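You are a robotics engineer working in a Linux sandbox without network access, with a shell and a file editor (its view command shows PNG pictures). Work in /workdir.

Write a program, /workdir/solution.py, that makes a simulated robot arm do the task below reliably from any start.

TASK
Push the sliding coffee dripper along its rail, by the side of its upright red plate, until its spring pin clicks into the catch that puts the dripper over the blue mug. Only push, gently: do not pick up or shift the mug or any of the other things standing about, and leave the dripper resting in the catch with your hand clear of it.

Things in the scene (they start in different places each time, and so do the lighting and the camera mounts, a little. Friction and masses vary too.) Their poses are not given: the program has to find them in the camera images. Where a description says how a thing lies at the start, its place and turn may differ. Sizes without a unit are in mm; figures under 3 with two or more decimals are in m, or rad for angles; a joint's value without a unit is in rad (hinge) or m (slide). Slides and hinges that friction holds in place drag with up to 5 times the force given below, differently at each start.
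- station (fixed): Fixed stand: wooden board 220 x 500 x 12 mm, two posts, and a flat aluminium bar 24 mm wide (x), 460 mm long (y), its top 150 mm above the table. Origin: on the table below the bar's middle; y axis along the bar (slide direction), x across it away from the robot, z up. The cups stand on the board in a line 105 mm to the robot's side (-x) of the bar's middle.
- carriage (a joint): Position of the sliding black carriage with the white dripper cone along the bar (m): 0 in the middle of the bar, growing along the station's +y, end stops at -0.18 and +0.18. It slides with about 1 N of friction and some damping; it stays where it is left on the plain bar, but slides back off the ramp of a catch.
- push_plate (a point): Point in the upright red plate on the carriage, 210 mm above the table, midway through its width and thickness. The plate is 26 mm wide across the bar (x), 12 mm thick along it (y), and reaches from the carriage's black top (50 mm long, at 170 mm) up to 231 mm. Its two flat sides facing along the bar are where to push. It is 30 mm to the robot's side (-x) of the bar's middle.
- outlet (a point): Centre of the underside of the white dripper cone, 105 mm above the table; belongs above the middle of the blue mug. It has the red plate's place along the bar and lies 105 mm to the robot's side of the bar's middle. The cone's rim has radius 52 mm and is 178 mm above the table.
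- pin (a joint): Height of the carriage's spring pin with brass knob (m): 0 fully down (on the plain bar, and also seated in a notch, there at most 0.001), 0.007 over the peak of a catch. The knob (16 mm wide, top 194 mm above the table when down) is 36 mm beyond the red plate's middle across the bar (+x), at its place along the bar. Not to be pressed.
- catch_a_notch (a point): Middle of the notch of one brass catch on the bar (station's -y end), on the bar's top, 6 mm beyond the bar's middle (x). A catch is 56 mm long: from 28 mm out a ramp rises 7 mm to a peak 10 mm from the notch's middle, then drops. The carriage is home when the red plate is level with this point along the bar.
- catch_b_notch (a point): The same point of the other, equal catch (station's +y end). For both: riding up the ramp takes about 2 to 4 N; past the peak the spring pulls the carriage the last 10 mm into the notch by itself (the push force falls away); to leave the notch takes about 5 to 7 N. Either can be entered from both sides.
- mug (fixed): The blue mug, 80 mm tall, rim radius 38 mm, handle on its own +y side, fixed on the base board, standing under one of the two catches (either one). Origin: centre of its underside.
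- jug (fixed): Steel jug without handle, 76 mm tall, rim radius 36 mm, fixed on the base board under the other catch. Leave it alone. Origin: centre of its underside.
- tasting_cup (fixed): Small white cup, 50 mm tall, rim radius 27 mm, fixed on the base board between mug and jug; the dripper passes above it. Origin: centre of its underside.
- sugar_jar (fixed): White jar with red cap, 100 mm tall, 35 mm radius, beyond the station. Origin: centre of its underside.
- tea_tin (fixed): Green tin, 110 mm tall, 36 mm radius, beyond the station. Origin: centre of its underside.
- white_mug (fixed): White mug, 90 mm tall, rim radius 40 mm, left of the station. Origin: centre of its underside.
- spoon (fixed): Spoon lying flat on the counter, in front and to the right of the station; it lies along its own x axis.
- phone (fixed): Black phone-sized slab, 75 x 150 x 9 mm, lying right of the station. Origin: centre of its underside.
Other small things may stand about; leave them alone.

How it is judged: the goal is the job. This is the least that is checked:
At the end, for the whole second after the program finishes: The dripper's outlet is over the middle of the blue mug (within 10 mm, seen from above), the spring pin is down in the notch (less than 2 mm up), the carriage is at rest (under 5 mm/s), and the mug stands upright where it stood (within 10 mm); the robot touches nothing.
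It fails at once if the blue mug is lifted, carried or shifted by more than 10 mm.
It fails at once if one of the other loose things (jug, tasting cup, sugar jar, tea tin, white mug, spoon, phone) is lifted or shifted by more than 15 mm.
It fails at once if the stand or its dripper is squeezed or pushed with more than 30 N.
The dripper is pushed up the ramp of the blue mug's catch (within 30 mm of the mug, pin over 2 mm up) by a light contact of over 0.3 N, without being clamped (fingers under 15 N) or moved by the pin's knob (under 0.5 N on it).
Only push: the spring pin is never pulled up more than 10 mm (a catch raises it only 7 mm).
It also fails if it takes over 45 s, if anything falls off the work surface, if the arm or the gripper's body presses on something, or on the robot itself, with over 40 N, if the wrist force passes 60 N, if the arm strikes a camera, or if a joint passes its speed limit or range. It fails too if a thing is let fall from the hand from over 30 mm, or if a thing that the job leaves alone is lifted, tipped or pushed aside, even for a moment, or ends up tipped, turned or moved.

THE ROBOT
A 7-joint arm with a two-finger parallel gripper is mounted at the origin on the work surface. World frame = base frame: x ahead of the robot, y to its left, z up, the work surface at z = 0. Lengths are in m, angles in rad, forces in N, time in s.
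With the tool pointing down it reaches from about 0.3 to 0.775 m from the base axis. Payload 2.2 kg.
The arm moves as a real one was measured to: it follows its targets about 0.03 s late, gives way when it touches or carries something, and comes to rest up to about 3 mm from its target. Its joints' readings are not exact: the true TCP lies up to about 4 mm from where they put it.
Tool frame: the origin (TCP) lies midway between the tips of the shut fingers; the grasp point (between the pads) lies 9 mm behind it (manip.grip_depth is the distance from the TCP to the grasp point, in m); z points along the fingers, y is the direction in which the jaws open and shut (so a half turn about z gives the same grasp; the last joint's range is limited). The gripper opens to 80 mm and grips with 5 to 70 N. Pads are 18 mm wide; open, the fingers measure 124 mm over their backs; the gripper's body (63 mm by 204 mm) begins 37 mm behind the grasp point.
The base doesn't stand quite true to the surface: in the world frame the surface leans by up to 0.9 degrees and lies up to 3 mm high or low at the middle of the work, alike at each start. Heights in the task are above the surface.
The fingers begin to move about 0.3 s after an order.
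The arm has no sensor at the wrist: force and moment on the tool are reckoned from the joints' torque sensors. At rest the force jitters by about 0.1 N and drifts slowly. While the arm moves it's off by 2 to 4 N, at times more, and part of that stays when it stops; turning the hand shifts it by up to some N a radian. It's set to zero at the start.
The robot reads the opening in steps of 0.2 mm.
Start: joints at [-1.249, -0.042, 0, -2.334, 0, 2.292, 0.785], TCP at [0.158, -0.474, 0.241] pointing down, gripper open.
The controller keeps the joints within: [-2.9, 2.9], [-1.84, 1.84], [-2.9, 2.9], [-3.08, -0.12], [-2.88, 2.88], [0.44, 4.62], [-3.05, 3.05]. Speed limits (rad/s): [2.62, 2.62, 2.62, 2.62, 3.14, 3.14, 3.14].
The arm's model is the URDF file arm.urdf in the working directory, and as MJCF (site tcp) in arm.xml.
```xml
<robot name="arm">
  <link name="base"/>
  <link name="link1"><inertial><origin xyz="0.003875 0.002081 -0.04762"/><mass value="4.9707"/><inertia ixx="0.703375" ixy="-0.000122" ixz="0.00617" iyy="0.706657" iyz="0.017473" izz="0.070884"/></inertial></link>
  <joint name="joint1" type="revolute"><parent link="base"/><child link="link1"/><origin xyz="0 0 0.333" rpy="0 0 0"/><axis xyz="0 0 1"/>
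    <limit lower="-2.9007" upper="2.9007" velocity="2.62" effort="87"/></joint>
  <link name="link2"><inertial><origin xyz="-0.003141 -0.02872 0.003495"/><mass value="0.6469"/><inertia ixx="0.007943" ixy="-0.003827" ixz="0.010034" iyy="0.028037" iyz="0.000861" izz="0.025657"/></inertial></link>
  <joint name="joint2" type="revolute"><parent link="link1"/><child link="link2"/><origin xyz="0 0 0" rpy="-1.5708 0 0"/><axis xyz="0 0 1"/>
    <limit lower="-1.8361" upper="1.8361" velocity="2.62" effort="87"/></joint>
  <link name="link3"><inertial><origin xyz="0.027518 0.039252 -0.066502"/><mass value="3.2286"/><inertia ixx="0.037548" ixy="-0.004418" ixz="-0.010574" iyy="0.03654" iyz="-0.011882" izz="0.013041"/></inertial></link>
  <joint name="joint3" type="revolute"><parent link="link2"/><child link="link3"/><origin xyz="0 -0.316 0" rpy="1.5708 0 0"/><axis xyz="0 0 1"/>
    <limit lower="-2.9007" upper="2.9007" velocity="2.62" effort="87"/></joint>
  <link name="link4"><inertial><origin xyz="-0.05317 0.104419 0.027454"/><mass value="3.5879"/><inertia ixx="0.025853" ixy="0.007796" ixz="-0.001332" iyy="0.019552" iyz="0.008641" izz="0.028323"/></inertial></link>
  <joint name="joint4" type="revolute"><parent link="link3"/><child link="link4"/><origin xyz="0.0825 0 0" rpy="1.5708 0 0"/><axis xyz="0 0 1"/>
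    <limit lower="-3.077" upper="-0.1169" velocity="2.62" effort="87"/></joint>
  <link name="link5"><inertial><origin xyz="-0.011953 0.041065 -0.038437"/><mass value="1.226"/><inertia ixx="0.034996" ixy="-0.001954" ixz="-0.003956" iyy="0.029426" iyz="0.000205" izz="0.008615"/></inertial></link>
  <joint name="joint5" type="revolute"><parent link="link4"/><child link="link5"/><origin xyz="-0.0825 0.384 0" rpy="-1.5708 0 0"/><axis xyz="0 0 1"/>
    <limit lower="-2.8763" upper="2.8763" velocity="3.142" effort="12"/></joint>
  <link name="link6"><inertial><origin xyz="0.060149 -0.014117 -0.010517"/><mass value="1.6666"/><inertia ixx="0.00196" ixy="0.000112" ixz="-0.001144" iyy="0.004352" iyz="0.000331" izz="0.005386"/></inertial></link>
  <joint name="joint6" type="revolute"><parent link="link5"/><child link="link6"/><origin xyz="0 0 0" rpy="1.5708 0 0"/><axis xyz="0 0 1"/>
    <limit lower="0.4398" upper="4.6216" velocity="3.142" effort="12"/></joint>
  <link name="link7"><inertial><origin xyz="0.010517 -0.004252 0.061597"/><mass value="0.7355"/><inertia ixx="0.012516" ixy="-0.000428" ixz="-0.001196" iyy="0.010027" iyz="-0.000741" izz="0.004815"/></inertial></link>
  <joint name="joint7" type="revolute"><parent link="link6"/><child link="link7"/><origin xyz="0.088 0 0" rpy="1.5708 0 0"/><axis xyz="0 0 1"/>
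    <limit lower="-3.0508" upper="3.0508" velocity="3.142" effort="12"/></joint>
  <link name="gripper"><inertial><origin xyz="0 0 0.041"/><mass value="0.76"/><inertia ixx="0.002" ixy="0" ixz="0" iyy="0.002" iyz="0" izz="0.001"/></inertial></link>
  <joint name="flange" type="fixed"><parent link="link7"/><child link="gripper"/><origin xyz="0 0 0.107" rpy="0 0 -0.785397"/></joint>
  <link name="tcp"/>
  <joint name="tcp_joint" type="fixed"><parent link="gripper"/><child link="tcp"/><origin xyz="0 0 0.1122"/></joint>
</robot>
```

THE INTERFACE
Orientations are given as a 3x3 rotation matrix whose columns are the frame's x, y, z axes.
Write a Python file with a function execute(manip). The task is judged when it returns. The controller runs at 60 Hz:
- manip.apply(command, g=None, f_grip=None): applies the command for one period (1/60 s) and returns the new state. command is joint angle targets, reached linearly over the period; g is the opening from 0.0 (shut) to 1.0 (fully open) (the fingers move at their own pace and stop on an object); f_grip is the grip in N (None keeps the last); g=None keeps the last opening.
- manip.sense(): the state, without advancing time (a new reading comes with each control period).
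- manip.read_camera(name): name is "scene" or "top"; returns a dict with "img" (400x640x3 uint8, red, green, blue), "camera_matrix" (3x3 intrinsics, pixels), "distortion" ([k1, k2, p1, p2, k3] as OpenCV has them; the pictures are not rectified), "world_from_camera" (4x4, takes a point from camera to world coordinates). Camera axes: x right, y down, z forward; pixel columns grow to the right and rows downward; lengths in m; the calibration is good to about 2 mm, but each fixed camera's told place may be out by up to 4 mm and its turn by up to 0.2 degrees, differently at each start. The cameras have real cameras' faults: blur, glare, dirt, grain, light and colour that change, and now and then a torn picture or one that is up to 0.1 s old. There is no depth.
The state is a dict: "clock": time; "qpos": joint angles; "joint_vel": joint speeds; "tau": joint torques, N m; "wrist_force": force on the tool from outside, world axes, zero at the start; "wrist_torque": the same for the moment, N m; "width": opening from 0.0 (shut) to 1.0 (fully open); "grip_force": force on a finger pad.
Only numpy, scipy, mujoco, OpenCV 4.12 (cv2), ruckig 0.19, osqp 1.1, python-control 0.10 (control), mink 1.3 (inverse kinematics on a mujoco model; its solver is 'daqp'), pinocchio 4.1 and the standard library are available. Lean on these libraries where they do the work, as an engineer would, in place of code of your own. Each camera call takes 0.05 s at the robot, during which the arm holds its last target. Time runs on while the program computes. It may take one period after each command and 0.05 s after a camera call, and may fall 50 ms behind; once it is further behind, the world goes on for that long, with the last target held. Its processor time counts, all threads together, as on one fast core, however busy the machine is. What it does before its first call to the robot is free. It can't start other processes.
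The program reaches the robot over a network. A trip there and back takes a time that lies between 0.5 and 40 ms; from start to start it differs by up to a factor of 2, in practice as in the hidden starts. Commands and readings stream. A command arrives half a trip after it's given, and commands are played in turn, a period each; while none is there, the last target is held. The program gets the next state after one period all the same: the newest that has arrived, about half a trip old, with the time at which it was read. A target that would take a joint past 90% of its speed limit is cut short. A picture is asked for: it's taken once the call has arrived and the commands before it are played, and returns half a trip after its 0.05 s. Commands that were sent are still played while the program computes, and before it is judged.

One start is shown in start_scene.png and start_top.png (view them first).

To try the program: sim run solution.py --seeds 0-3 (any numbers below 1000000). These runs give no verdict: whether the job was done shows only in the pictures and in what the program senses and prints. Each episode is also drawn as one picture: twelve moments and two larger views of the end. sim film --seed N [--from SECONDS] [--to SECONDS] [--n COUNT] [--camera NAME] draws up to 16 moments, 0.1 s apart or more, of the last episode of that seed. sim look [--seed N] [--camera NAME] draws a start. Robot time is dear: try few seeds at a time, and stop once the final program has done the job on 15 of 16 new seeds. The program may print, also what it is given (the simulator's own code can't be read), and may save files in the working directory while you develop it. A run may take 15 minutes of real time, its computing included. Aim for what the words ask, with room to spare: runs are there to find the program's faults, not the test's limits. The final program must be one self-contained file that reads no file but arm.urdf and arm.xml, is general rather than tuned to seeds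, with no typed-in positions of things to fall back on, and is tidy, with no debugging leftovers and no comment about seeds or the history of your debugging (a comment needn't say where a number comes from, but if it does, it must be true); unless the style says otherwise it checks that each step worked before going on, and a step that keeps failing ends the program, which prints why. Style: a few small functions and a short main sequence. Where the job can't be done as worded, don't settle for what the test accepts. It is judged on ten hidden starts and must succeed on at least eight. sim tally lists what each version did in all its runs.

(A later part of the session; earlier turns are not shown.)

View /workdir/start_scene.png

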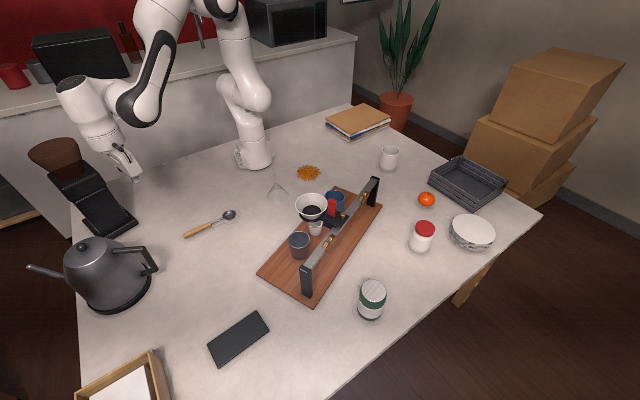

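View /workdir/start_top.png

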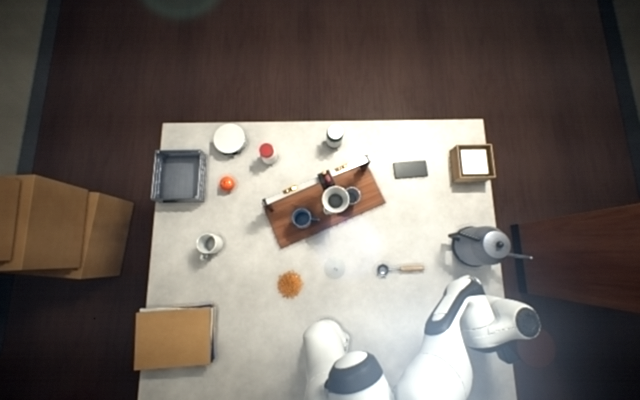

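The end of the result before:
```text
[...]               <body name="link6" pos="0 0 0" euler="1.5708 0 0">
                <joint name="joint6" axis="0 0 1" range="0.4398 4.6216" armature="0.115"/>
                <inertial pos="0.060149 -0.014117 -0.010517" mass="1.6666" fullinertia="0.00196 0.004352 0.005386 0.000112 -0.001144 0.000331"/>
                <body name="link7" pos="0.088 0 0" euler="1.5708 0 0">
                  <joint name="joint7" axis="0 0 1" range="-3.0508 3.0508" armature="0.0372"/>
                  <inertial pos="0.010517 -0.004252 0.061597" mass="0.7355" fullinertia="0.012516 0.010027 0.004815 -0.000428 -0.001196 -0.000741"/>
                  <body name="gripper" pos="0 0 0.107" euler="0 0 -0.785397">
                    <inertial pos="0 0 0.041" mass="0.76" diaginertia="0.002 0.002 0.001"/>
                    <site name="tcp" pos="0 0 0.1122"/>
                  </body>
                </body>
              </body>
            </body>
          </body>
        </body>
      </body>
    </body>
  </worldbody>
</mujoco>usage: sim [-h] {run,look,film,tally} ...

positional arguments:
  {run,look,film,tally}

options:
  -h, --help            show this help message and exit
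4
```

```bash
cd /workdir; sim run --help; sim look --help; sim film --help; mkdir -p data; cat > grab.py <<'E'
import pickle, time, os, numpy as np
def execute(manip):
    out=[]
    for i in range(4):
        for n in ("top","scene"):
            out.append((n,manip.read_camera(n)))
    k=len(os.listdir('data'))
    pickle.dump(out,open(f'data/g_{time.time():.3f}.pkl','wb'))
    np.set_printoptions(precision=4,suppress=True)
    for n,c in out[:2]:
        print(n,c['camera_matrix'],c['distortion'],c['world_from_camera'])
    print(manip.sense(), manip.grip_depth)
E
sim run grab.py --seeds 0-3; ls data pics
```

```text
usage: sim run [-h] [--seeds SEEDS] [--film] program

positional arguments:
  program

options:
  -h, --help     show this help message and exit
  --seeds SEEDS
  --film
usage: sim look [-h] [--seed SEED] [--camera CAMERA]

options:
  -h, --help       show this help message and exit
  --seed SEED
  --camera CAMERA
usage: sim film [-h] [--seed SEED] [--from START] [--to STOP] [--n N]
                [--camera CAMERA]

options:
  -h, --help       show this help message and exit
  --seed SEED
  --from START
  --to STOP
  --n N
  --camera CAMERA
seed 0: ran (1.8 s)
  peaks (forces smoothed over 0.04 s; joint_speed as a share of its limit): {'wrist_N': 0.05, 'joint_speed': 0.0}
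  printed:
    top [[291.4111   0.     320.6222]
     [  0.     291.2333 203.5889]
     [  0.       0.       1.    ]] [0. 0. 0. 0. 0.] [[-0.0242 -0.9804  0.1957  0.3142]
     [-0.9997  0.023  -0.0084  0.0071]
     [ 0.0037 -0.1959 -0.9806  1.2577]
     [ 0.      0.      0.      1.    ]]
    scene [[280.5926   0.     319.5   ]
     [  0.     280.5926 199.5   ]
     [  0.       0.       1.    ]] [ 0.003  -0.0001  0.      0.      0.    ] [[ 0.5801  0.5849 -0.5669  1.0493]
     [ 0.8145 -0.4242  0.3959 -0.3528]
     [-0.0089 -0.6914 -0.7225  0.7966]
     [ 0.      0.      0.      1.    ]]
    {'clock': 0.5, 'qpos': array([-1.2491, -0.0419,  0.0001, -2.3359,  0.    ,  2.2922,  0.7854]), 'joint_vel': array([ 0.0005,  0.0003, -0.0003,  0.0001,  0.    , -0.0007,  0.0002]), 'tau': array([  0.3853, -27.256 ,   0.3574,  21.5187,   0.4664,   2.5439,
             0.0821]), 'wrist_force': array([ 0.0032, -0.1447,  0.0004]), 'wrist_torque': array([-0.0286,  0.0049,  0.0013]), 'grip_force': 0.0, 'width': 0.9997267080745342} 0.0088
seed 1: ran (1.87 s)
  peaks (forces smoothed over 0.04 s; joint_speed as a share of its limit): {'wrist_N': 0.05, 'joint_speed': 0.0}
  printed:
    top [[291.4111   0.     320.6222]
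     [  0.     291.2333 203.5889]
     [  0.       0.       1.    ]] [0. 0. 0. 0. 0.] [[-0.0403 -0.9783  0.2034  0.2994]
     [-0.9992  0.04   -0.006   0.0171]
     [-0.0023 -0.2035 -0.9791  1.2805]
     [ 0.      0.      0.      1.    ]]
    scene [[280.5926   0.     319.5   ]
     [  0.     280.5926 199.5   ]
     [  0.       0.       1.    ]] [ 0.003  -0.0001  0.      0.      0.    ] [[ 0.6064  0.549  -0.5752  1.0508]
     [ 0.7951 -0.4229  0.4346 -0.375 ]
     [-0.0046 -0.7209 -0.693   0.7602]
     [ 0.      0.      0.      1.    ]]
    {'clock': 0.5667, 'qpos': array([-1.2491, -0.0419,  0.0001, -2.3359,  0.    ,  2.2921,  0.7854]), 'joint_vel': array([ 0.0001, -0.0002, -0.0007,  0.0002, -0.0001,  0.001 ,  0.0015]), 'tau': array([  0.355 , -27.2578,   0.3298,  21.5803,   0.4645,   2.5873,
             0.08  ]), 'wrist_force': array([-0.0126,  0.0728,  0.0381]), 'wrist_torque': array([-0.0038, -0.0002,  0.0003]), 'grip_force': 0.0, 'width': 0.9997267080745342} 0.0088
seed 2: ran (1.85 s)
  peaks (forces smoothed over 0.04 s; joint_speed as a share of its limit): {'wrist_N': 0.05, 'joint_speed': 0.0}
  printed:
    top [[291.4111   0.     320.6222]
     [  0.     291.2333 203.5889]
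     [  0.       0.       1.    ]] [0. 0. 0. 0. 0.] [[-0.1052 -0.9745  0.1981  0.3091]
     [-0.9944  0.1012 -0.0304  0.035 ]
     [ 0.0096 -0.2002 -0.9797  1.2833]
     [ 0.      0.      0.      1.    ]]
    scene [[280.5926   0.     319.5   ]
     [  0.     280.5926 199.5   ]
     [  0.       0.       1.    ]] [ 0.003  -0.0001  0.      0.      0.    ] [[ 0.5712  0.5807 -0.5801  1.0691]
     [ 0.8203 -0.428   0.3794 -0.3483]
     [-0.0279 -0.6926 -0.7208  0.7841]
     [ 0.      0.      0.      1.    ]]
    {'clock': 0.5417, 'qpos': array([-1.2491, -0.0419,  0.0001, -2.3359,  0.    ,  2.2922,  0.7854]), 'joint_vel': array([-0.0001,  0.0002, -0.0009, -0.0008,  0.0004,  0.0005, -0.0011]), 'tau': array([  0.3493, -27.274 ,   0.3152,  21.5583,   0.4653,   2.5796,
             0.0885]), 'wrist_force': array([ 0.0043, -0.0925,  0.0114]), 'wrist_torque': array([ 0.0141, -0.0018,  0.0058]), 'grip_force': 0.0, 'width': 0.9997267080745342} 0.0088
seed 3: ran (1.85 s)
  peaks (forces smoothed over 0.04 s; joint_speed as a share of its limit): {'wrist_N': 0.05, 'joint_speed': 0.0}
  printed:
    top [[291.4111   0.     320.6222]
     [  0.     291.2333 203.5889]
     [  0.       0.       1.    ]] [0. 0. 0. 0. 0.] [[ 0.0229 -0.9853  0.1691  0.3224]
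     [-0.9997 -0.0223  0.0058  0.0181]
     [-0.002  -0.1692 -0.9856  1.2846]
     [ 0.      0.      0.      1.    ]]
    scene [[280.5926   0.     319.5   ]
     [  0.     280.5926 199.5   ]
     [  0.       0.       1.    ]] [ 0.003  -0.0001  0.      0.      0.    ] [[ 0.5786  0.5787 -0.5748  1.0677]
     [ 0.8154 -0.424   0.3941 -0.3642]
     [-0.0156 -0.6967 -0.7172  0.7853]
     [ 0.      0.      0.      1.    ]]
    {'clock': 0.5417, 'qpos': array([-1.2491, -0.0419,  0.0001, -2.3359,  0.    ,  2.2921,  0.7854]), 'joint_vel': array([ 0.0003, -0.0008,  0.001 , -0.0017, -0.0003,  0.0017,  0.0018]), 'tau': array([  0.3826, -27.2214,   0.3561,  21.5468,   0.4635,   2.5718,
             0.0864]), 'wrist_force': array([-0.0797,  0.0091,  0.0881]), 'wrist_torque': array([0.0077, 0.0058, 0.0028]), 'grip_force': 0.0, 'width': 0.9997267080745342} 0.0088
4 run
data:
g_1799212871.713.pkl
g_1799212871.961.pkl
g_1799212872.049.pkl
g_1799212872.083.pkl

pics:
```

```bash
cd /workdir; sim run grab.py --seeds 4-15 | grep -c ran; sim look --seed 20; sim look --seed 20 --camera top; ls pics data; cat > view.py <<'E'
import pickle,glob,cv2,numpy as np
fs=sorted(glob.glob('data/g_*.pkl'))
def proj(c,P):
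    T=np.linalg.inv(c['world_from_camera']);p=T[:3,:3]@P+T[:3,3];u=c['camera_matrix']@p;return u[:2]/u[2]
for name in('top','scene'):
  for part in (0,1):
    tiles=[]
    for f in fs[part*8:part*8+8]:
        d=[c for n,c in pickle.load(open(f,'rb')) if n==name]
        u,v=proj(d[0],np.array([.56,0,.1])).astype(int)
        im=d[0]['img'][v-80:v+80,u-100:u+100,::-1]
        tiles.append(cv2.resize(im,None,fx=3,fy=3,interpolation=cv2.INTER_CUBIC))
    tiles.append(tiles[0]*0)
    cv2.imwrite(f'v_{name}{part}.png',np.vstack([np.hstack(tiles[i:i+3]) for i in (0,3,6)]))
E
python3 view.py
```

View /workdir/v_top0.png

View /workdir/v_scene0.png

```text
12
picture: /workdir/pics/look_1.png
picture: /workdir/pics/look_2.png
data:
g_1799212871.713.pkl
g_1799212871.961.pkl
g_1799212872.049.pkl
g_1799212872.083.pkl
g_1799212886.674.pkl
g_1799212886.971.pkl
g_1799212887.087.pkl
g_1799212887.357.pkl
g_1799212891.786.pkl
g_1799212892.014.pkl
g_1799212892.102.pkl
g_1799212892.224.pkl
g_1799212896.608.pkl
g_1799212897.007.pkl
g_1799212897.358.pkl
g_1799212897.376.pkl

pics:
look_1.png
look_2.png
```

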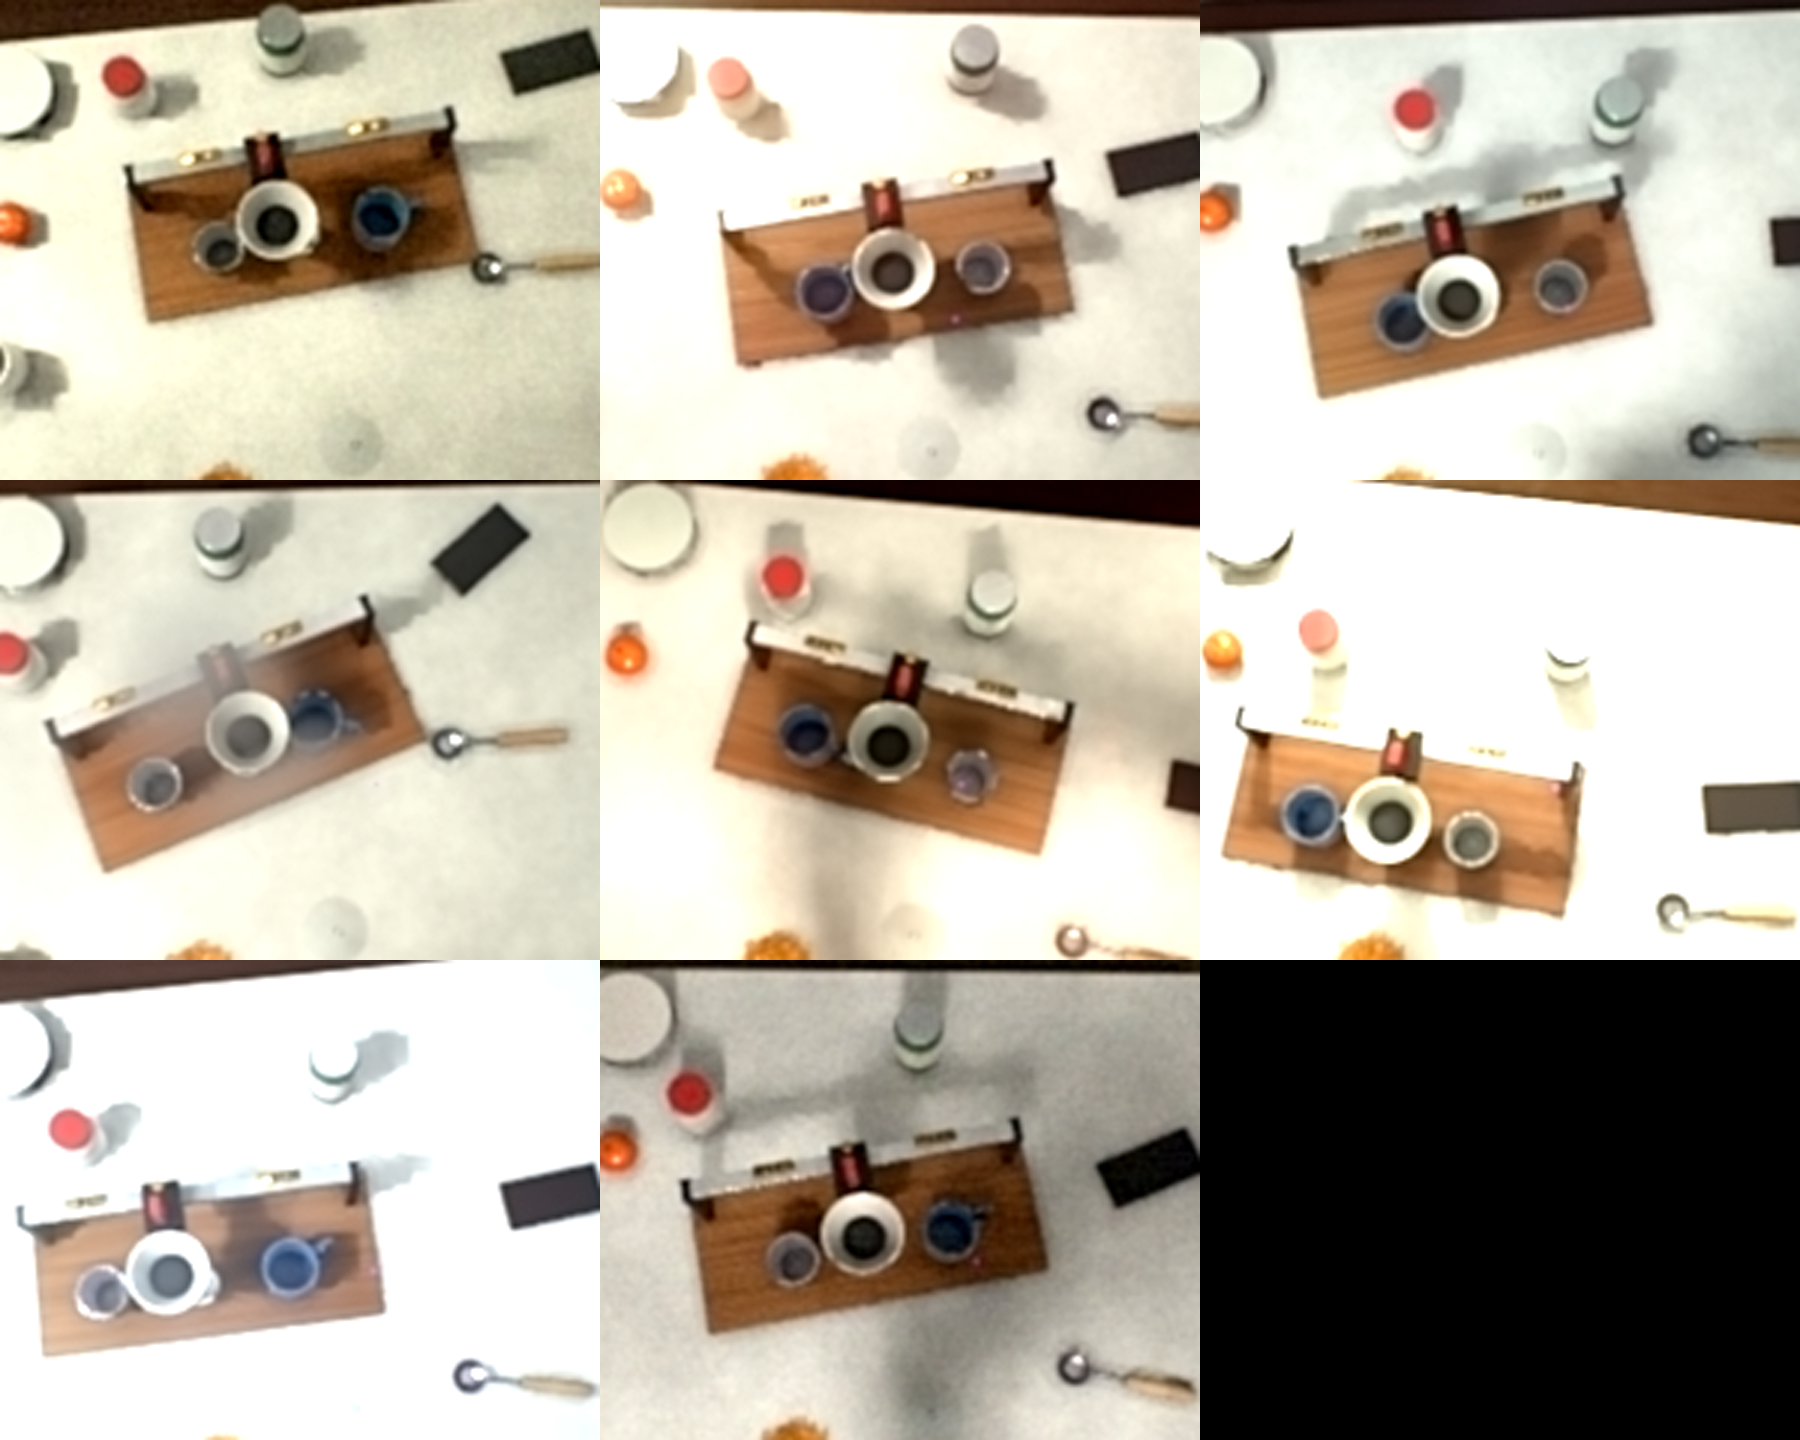

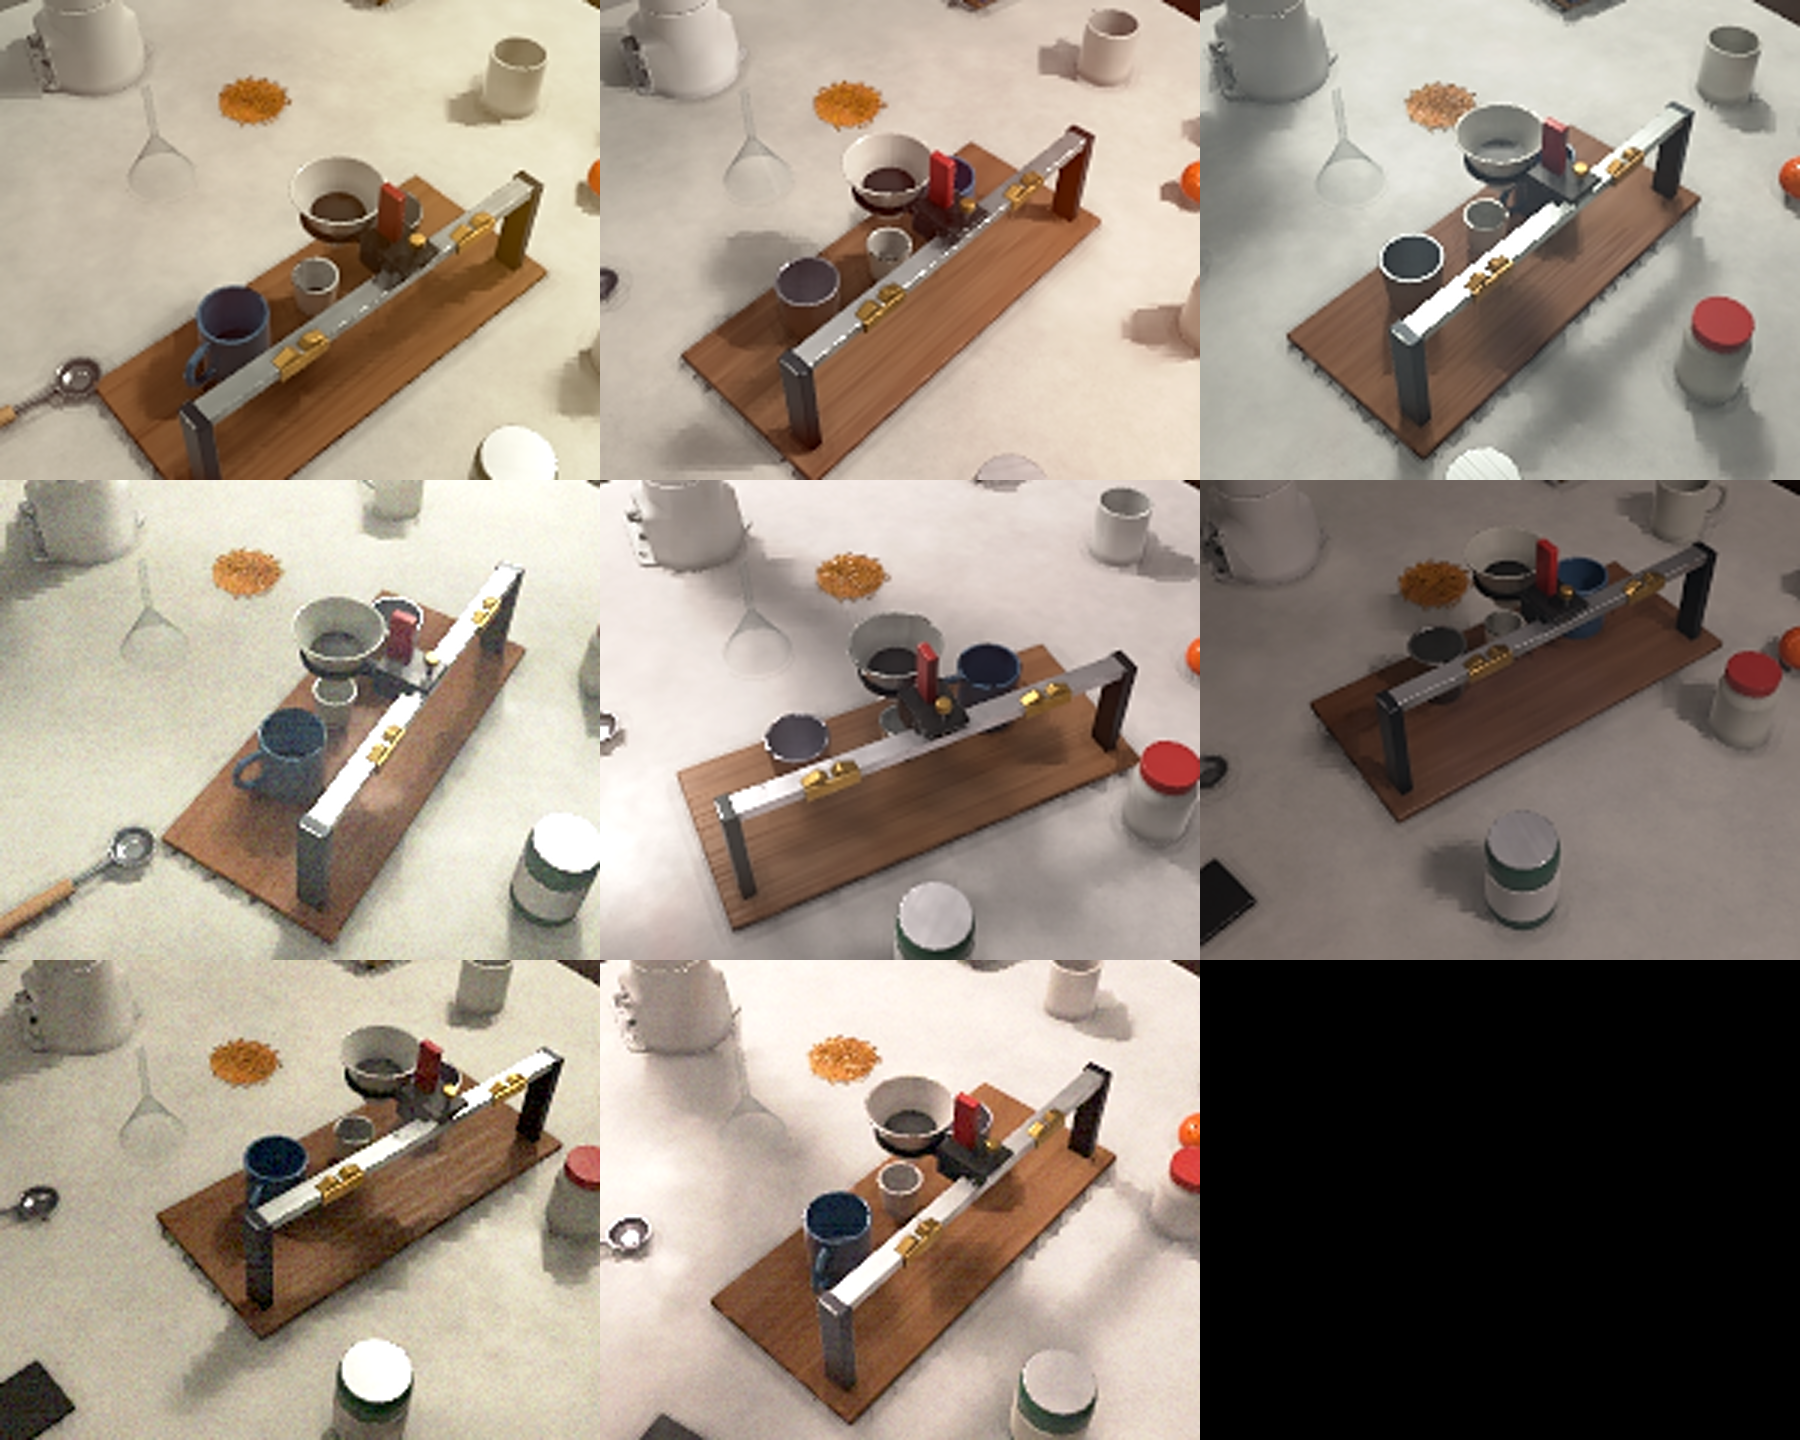

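View /workdir/v_top1.png

View /workdir/v_scene1.png

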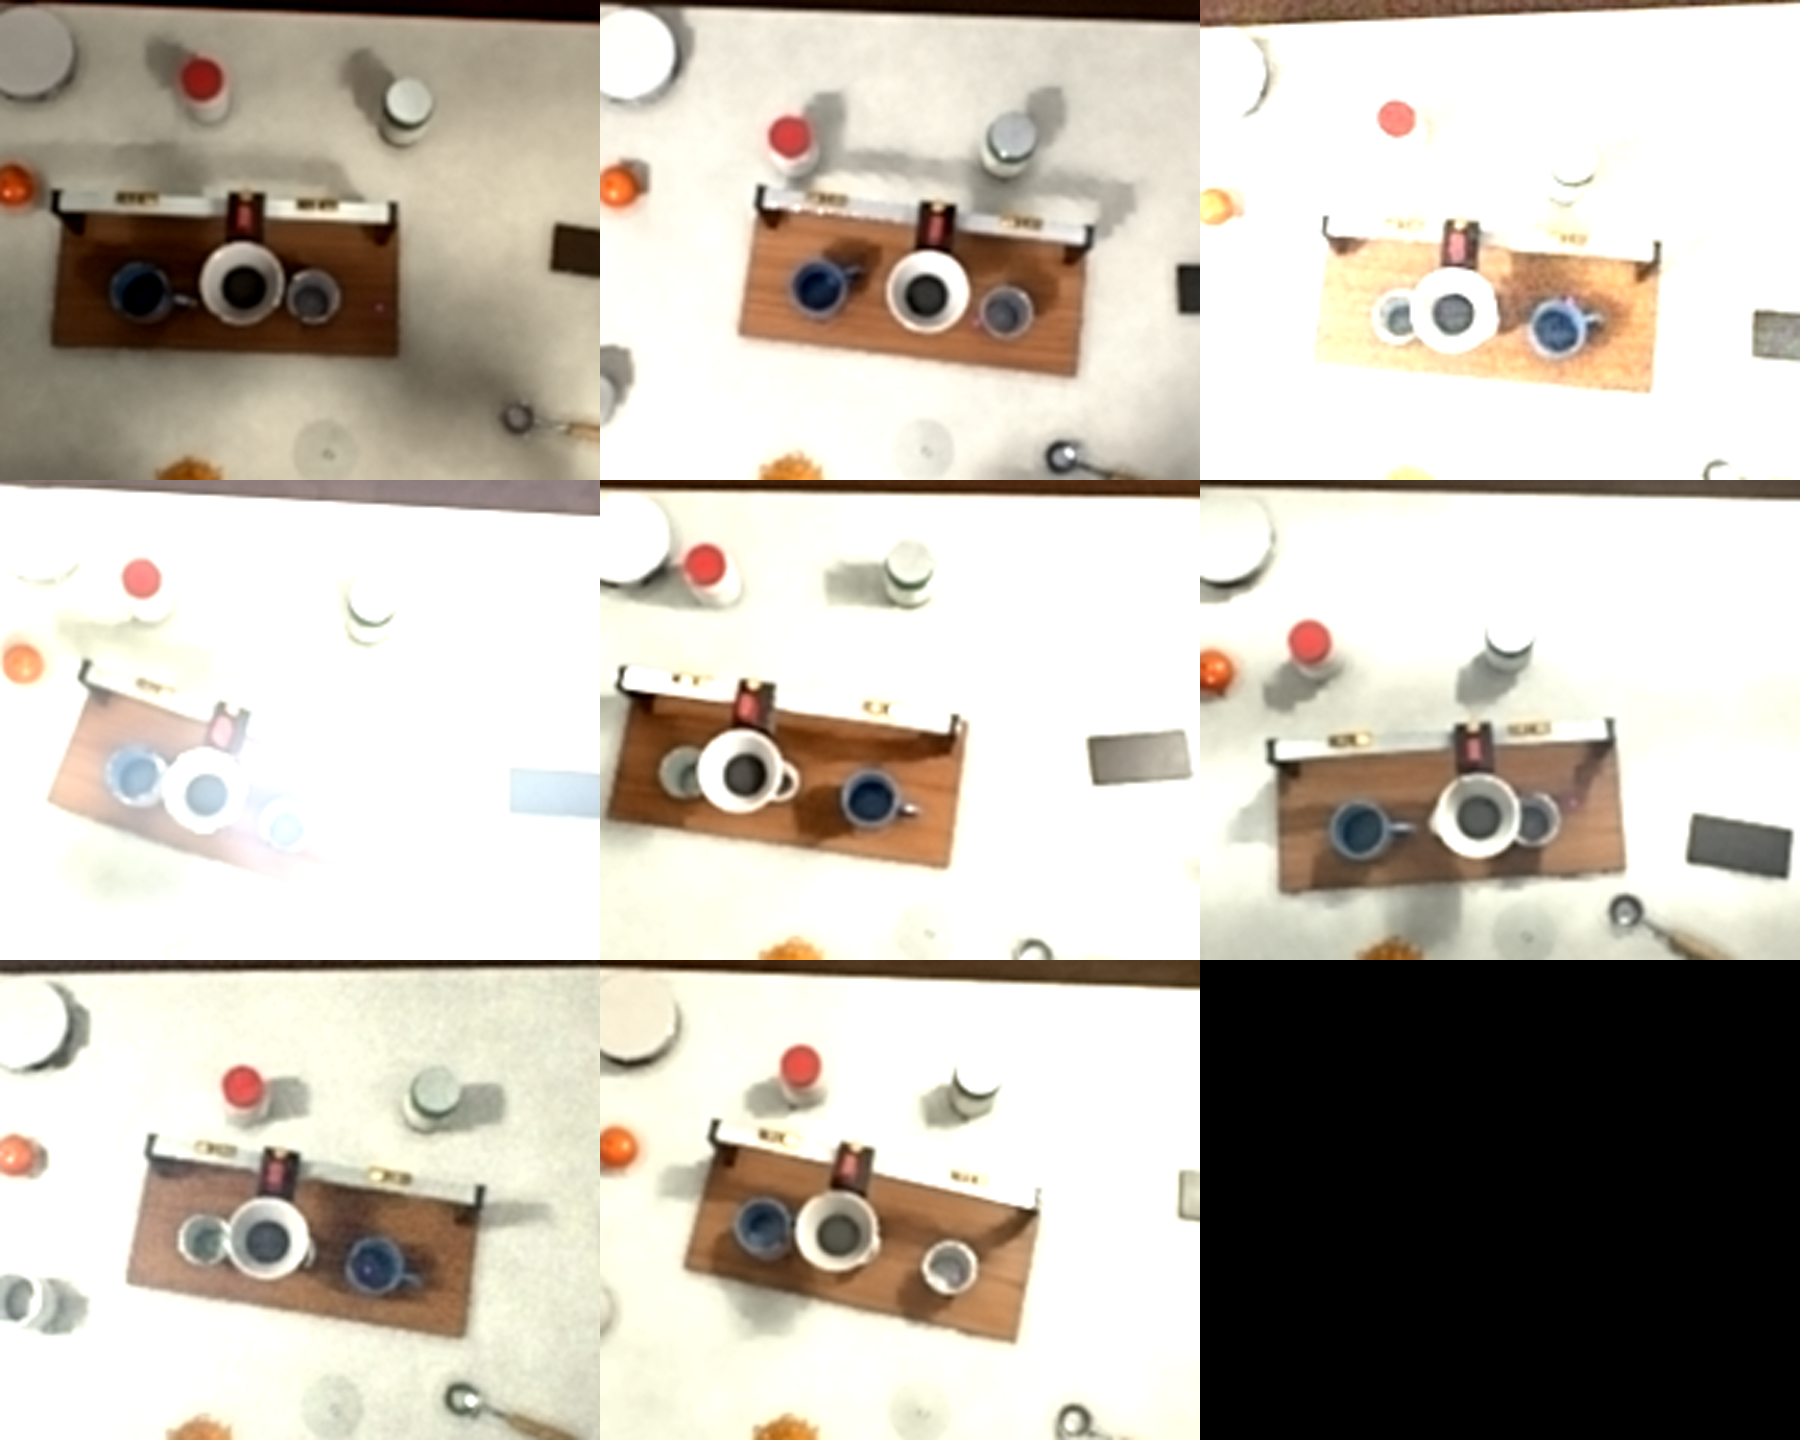

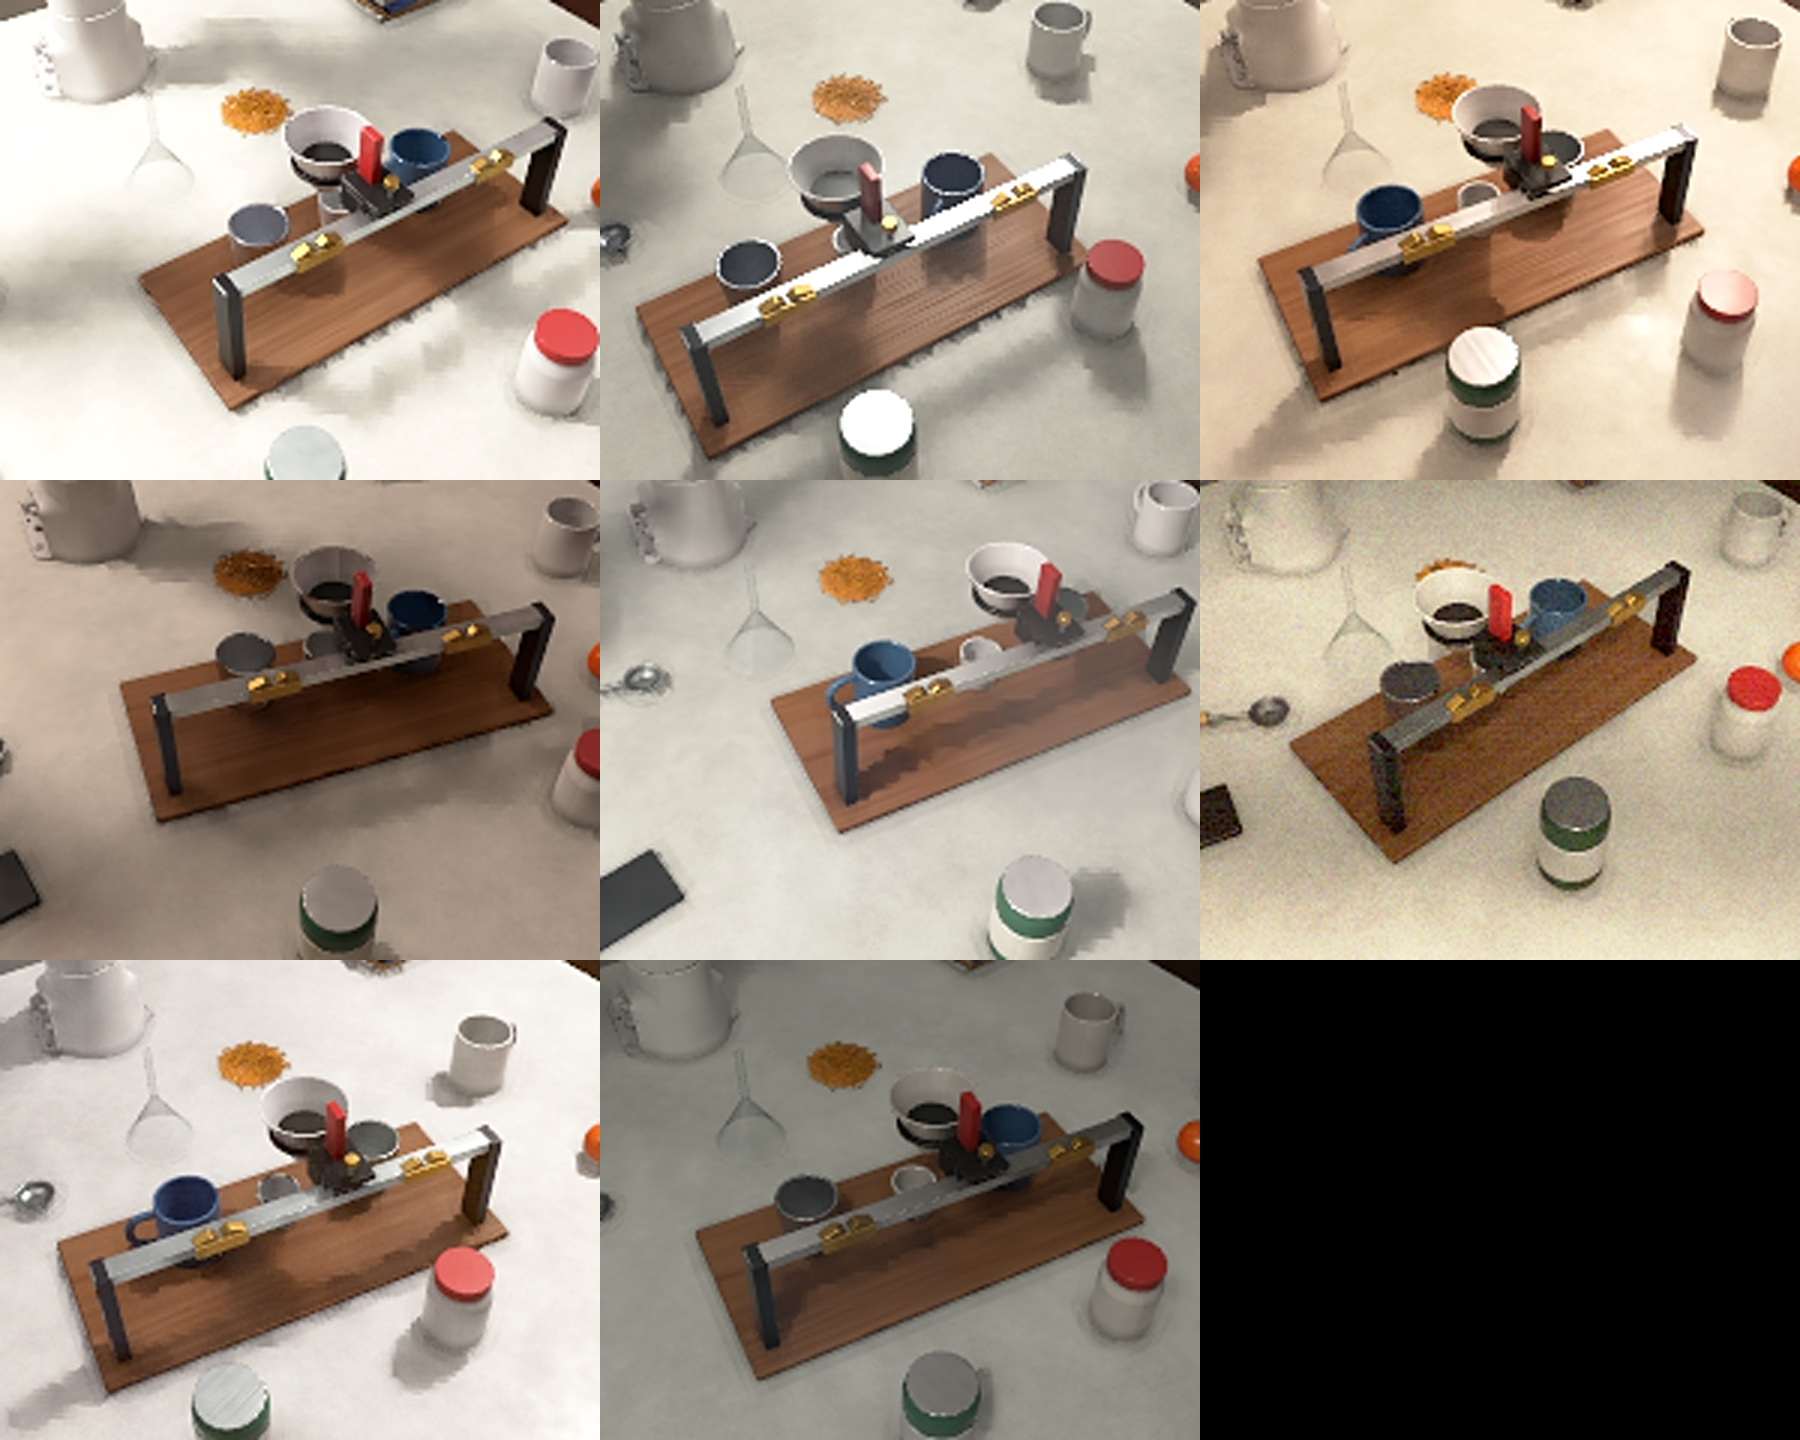

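```bash
cd /workdir; cat > dev.py <<'E'
import pickle,glob,cv2,numpy as np,time
from scipy import optimize, ndimage
fs=sorted(glob.glob('data/g_*.pkl'))
def load(f):
    d=pickle.load(open(f,'rb')); out=[]
    for name in('scene','top'):
        cs=[c for n,c in d if n==name]
        c=dict(cs[0]); c['img']=np.median([k['img'] for k in cs],axis=0).astype(np.float32); out.append(c)
    return out
def project(c,P):
    T=c['world_from_camera'];p=(P-T[:3,3])@T[:3,:3]
    xy=p[...,:2]/p[...,2:];r2=(xy**2).sum(-1,keepdims=True);k=c['distortion']
    xy=xy*(1+k[0]*r2+k[1]*r2**2)
    K=c['camera_matrix'];return xy*np.diag(K)[:2]+K[:2,2]
def sample(im,uv):
    uv=uv.astype(np.float32)
    return cv2.remap(im,uv[...,0],uv[...,1],cv2.INTER_LINEAR,borderMode=cv2.BORDER_REPLICATE)
def coarse(cams):
    g=.005
    X,Y=np.meshgrid(np.arange(.1,1.0,g),np.arange(-.6,.6,g),indexing='ij')
    P=np.dstack([X,Y,X*0+.012]);W=0
    for c in cams:
        im=sample(c['img'],project(c,P))+8
        w=np.log(im[...,0]/im[...,2]); w-=np.median(w[40:130,40:200])
        W=W+np.clip(w/.3,0,1)
    best=(-1e9,)
    u,v=np.meshgrid(*[np.arange(-60,61)*g]*2,indexing='ij')
    for yaw in np.radians(np.arange(-60,61,2)):
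        a=abs(u*np.cos(yaw)+v*np.sin(yaw))-.11;b=abs(-u*np.sin(yaw)+v*np.cos(yaw))-.25
        d=np.maximum(a,b);i=(d<0)&(d>-.04);o=(d>0)&(d<.025)
        S=cv2.filter2D(W,-1,(i/i.sum()-o/o.sum()).astype(np.float32))
        k=np.unravel_index(S.argmax(),S.shape)
        best=max(best,(S[k],X[k],Y[k],yaw))
    return best
def world(p,L):
    c,s=np.cos(p[3]),np.sin(p[3]);return L@np.array([[c,s,0],[-s,c,0],[0,0,1]])+p[:3]
if __name__=='__main__':
    rows=[]
    for f in fs:
        cams=load(f);t=time.time();b=coarse(cams);print(np.round(b,3),time.time()-t)
        p=np.array([b[1],b[2],0,b[3]])
        row=[]
        for c in cams:
          for z in (.012,.15):
            Y,X=np.meshgrid(np.arange(.28,-.28,-.00125),np.arange(.14,-.14,-.00125))
            row.append(sample(c['img'],project(c,world(p,np.dstack([X,Y,X*0+z])))))
        rows.append(np.hstack(row))
    cv2.imwrite('v.png',np.vstack(rows[:8])[...,::-1])
E
python3 dev.py
```

View /workdir/v.png

```text
[ 1.417  0.615 -0.005  0.07 ] 0.12785911560058594
[1.337 0.545 0.01  0.175] 0.12644195556640625
[1.252 0.52  0.04  0.175] 0.12528443336486816
[1.227 0.555 0.09  0.384] 0.1259477138519287
[ 1.255  0.55   0.01  -0.175] 0.12580156326293945
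[ 1.139  0.44   0.125 -0.07 ] 0.12542152404785156
[1.239 0.51  0.14  0.   ] 0.12310934066772461
[1.322 0.54  0.05  0.209] 0.12372398376464844
[1.161 0.53  0.1   0.   ] 0.12498331069946289
[ 1.201  0.52  -0.025 -0.105] 0.1260979175567627
[ 1.257  0.49   0.02  -0.14 ] 0.12777185440063477
[ 0.758  0.485  0.095 -0.279] 0.1262049674987793
[ 1.023  0.515  0.155 -0.14 ] 0.12536025047302246
[1.18  0.455 0.075 0.105] 0.12543368339538574
[ 1.217  0.525 -0.005 -0.175] 0.12424135208129883
[ 1.2    0.535  0.05  -0.175] 0.12444233894348145
[ WARN:0@3.291] global loadsave.cpp:1063 imwrite_ Unsupported depth image for selected encoder is fallbacked to CV_8U.
```

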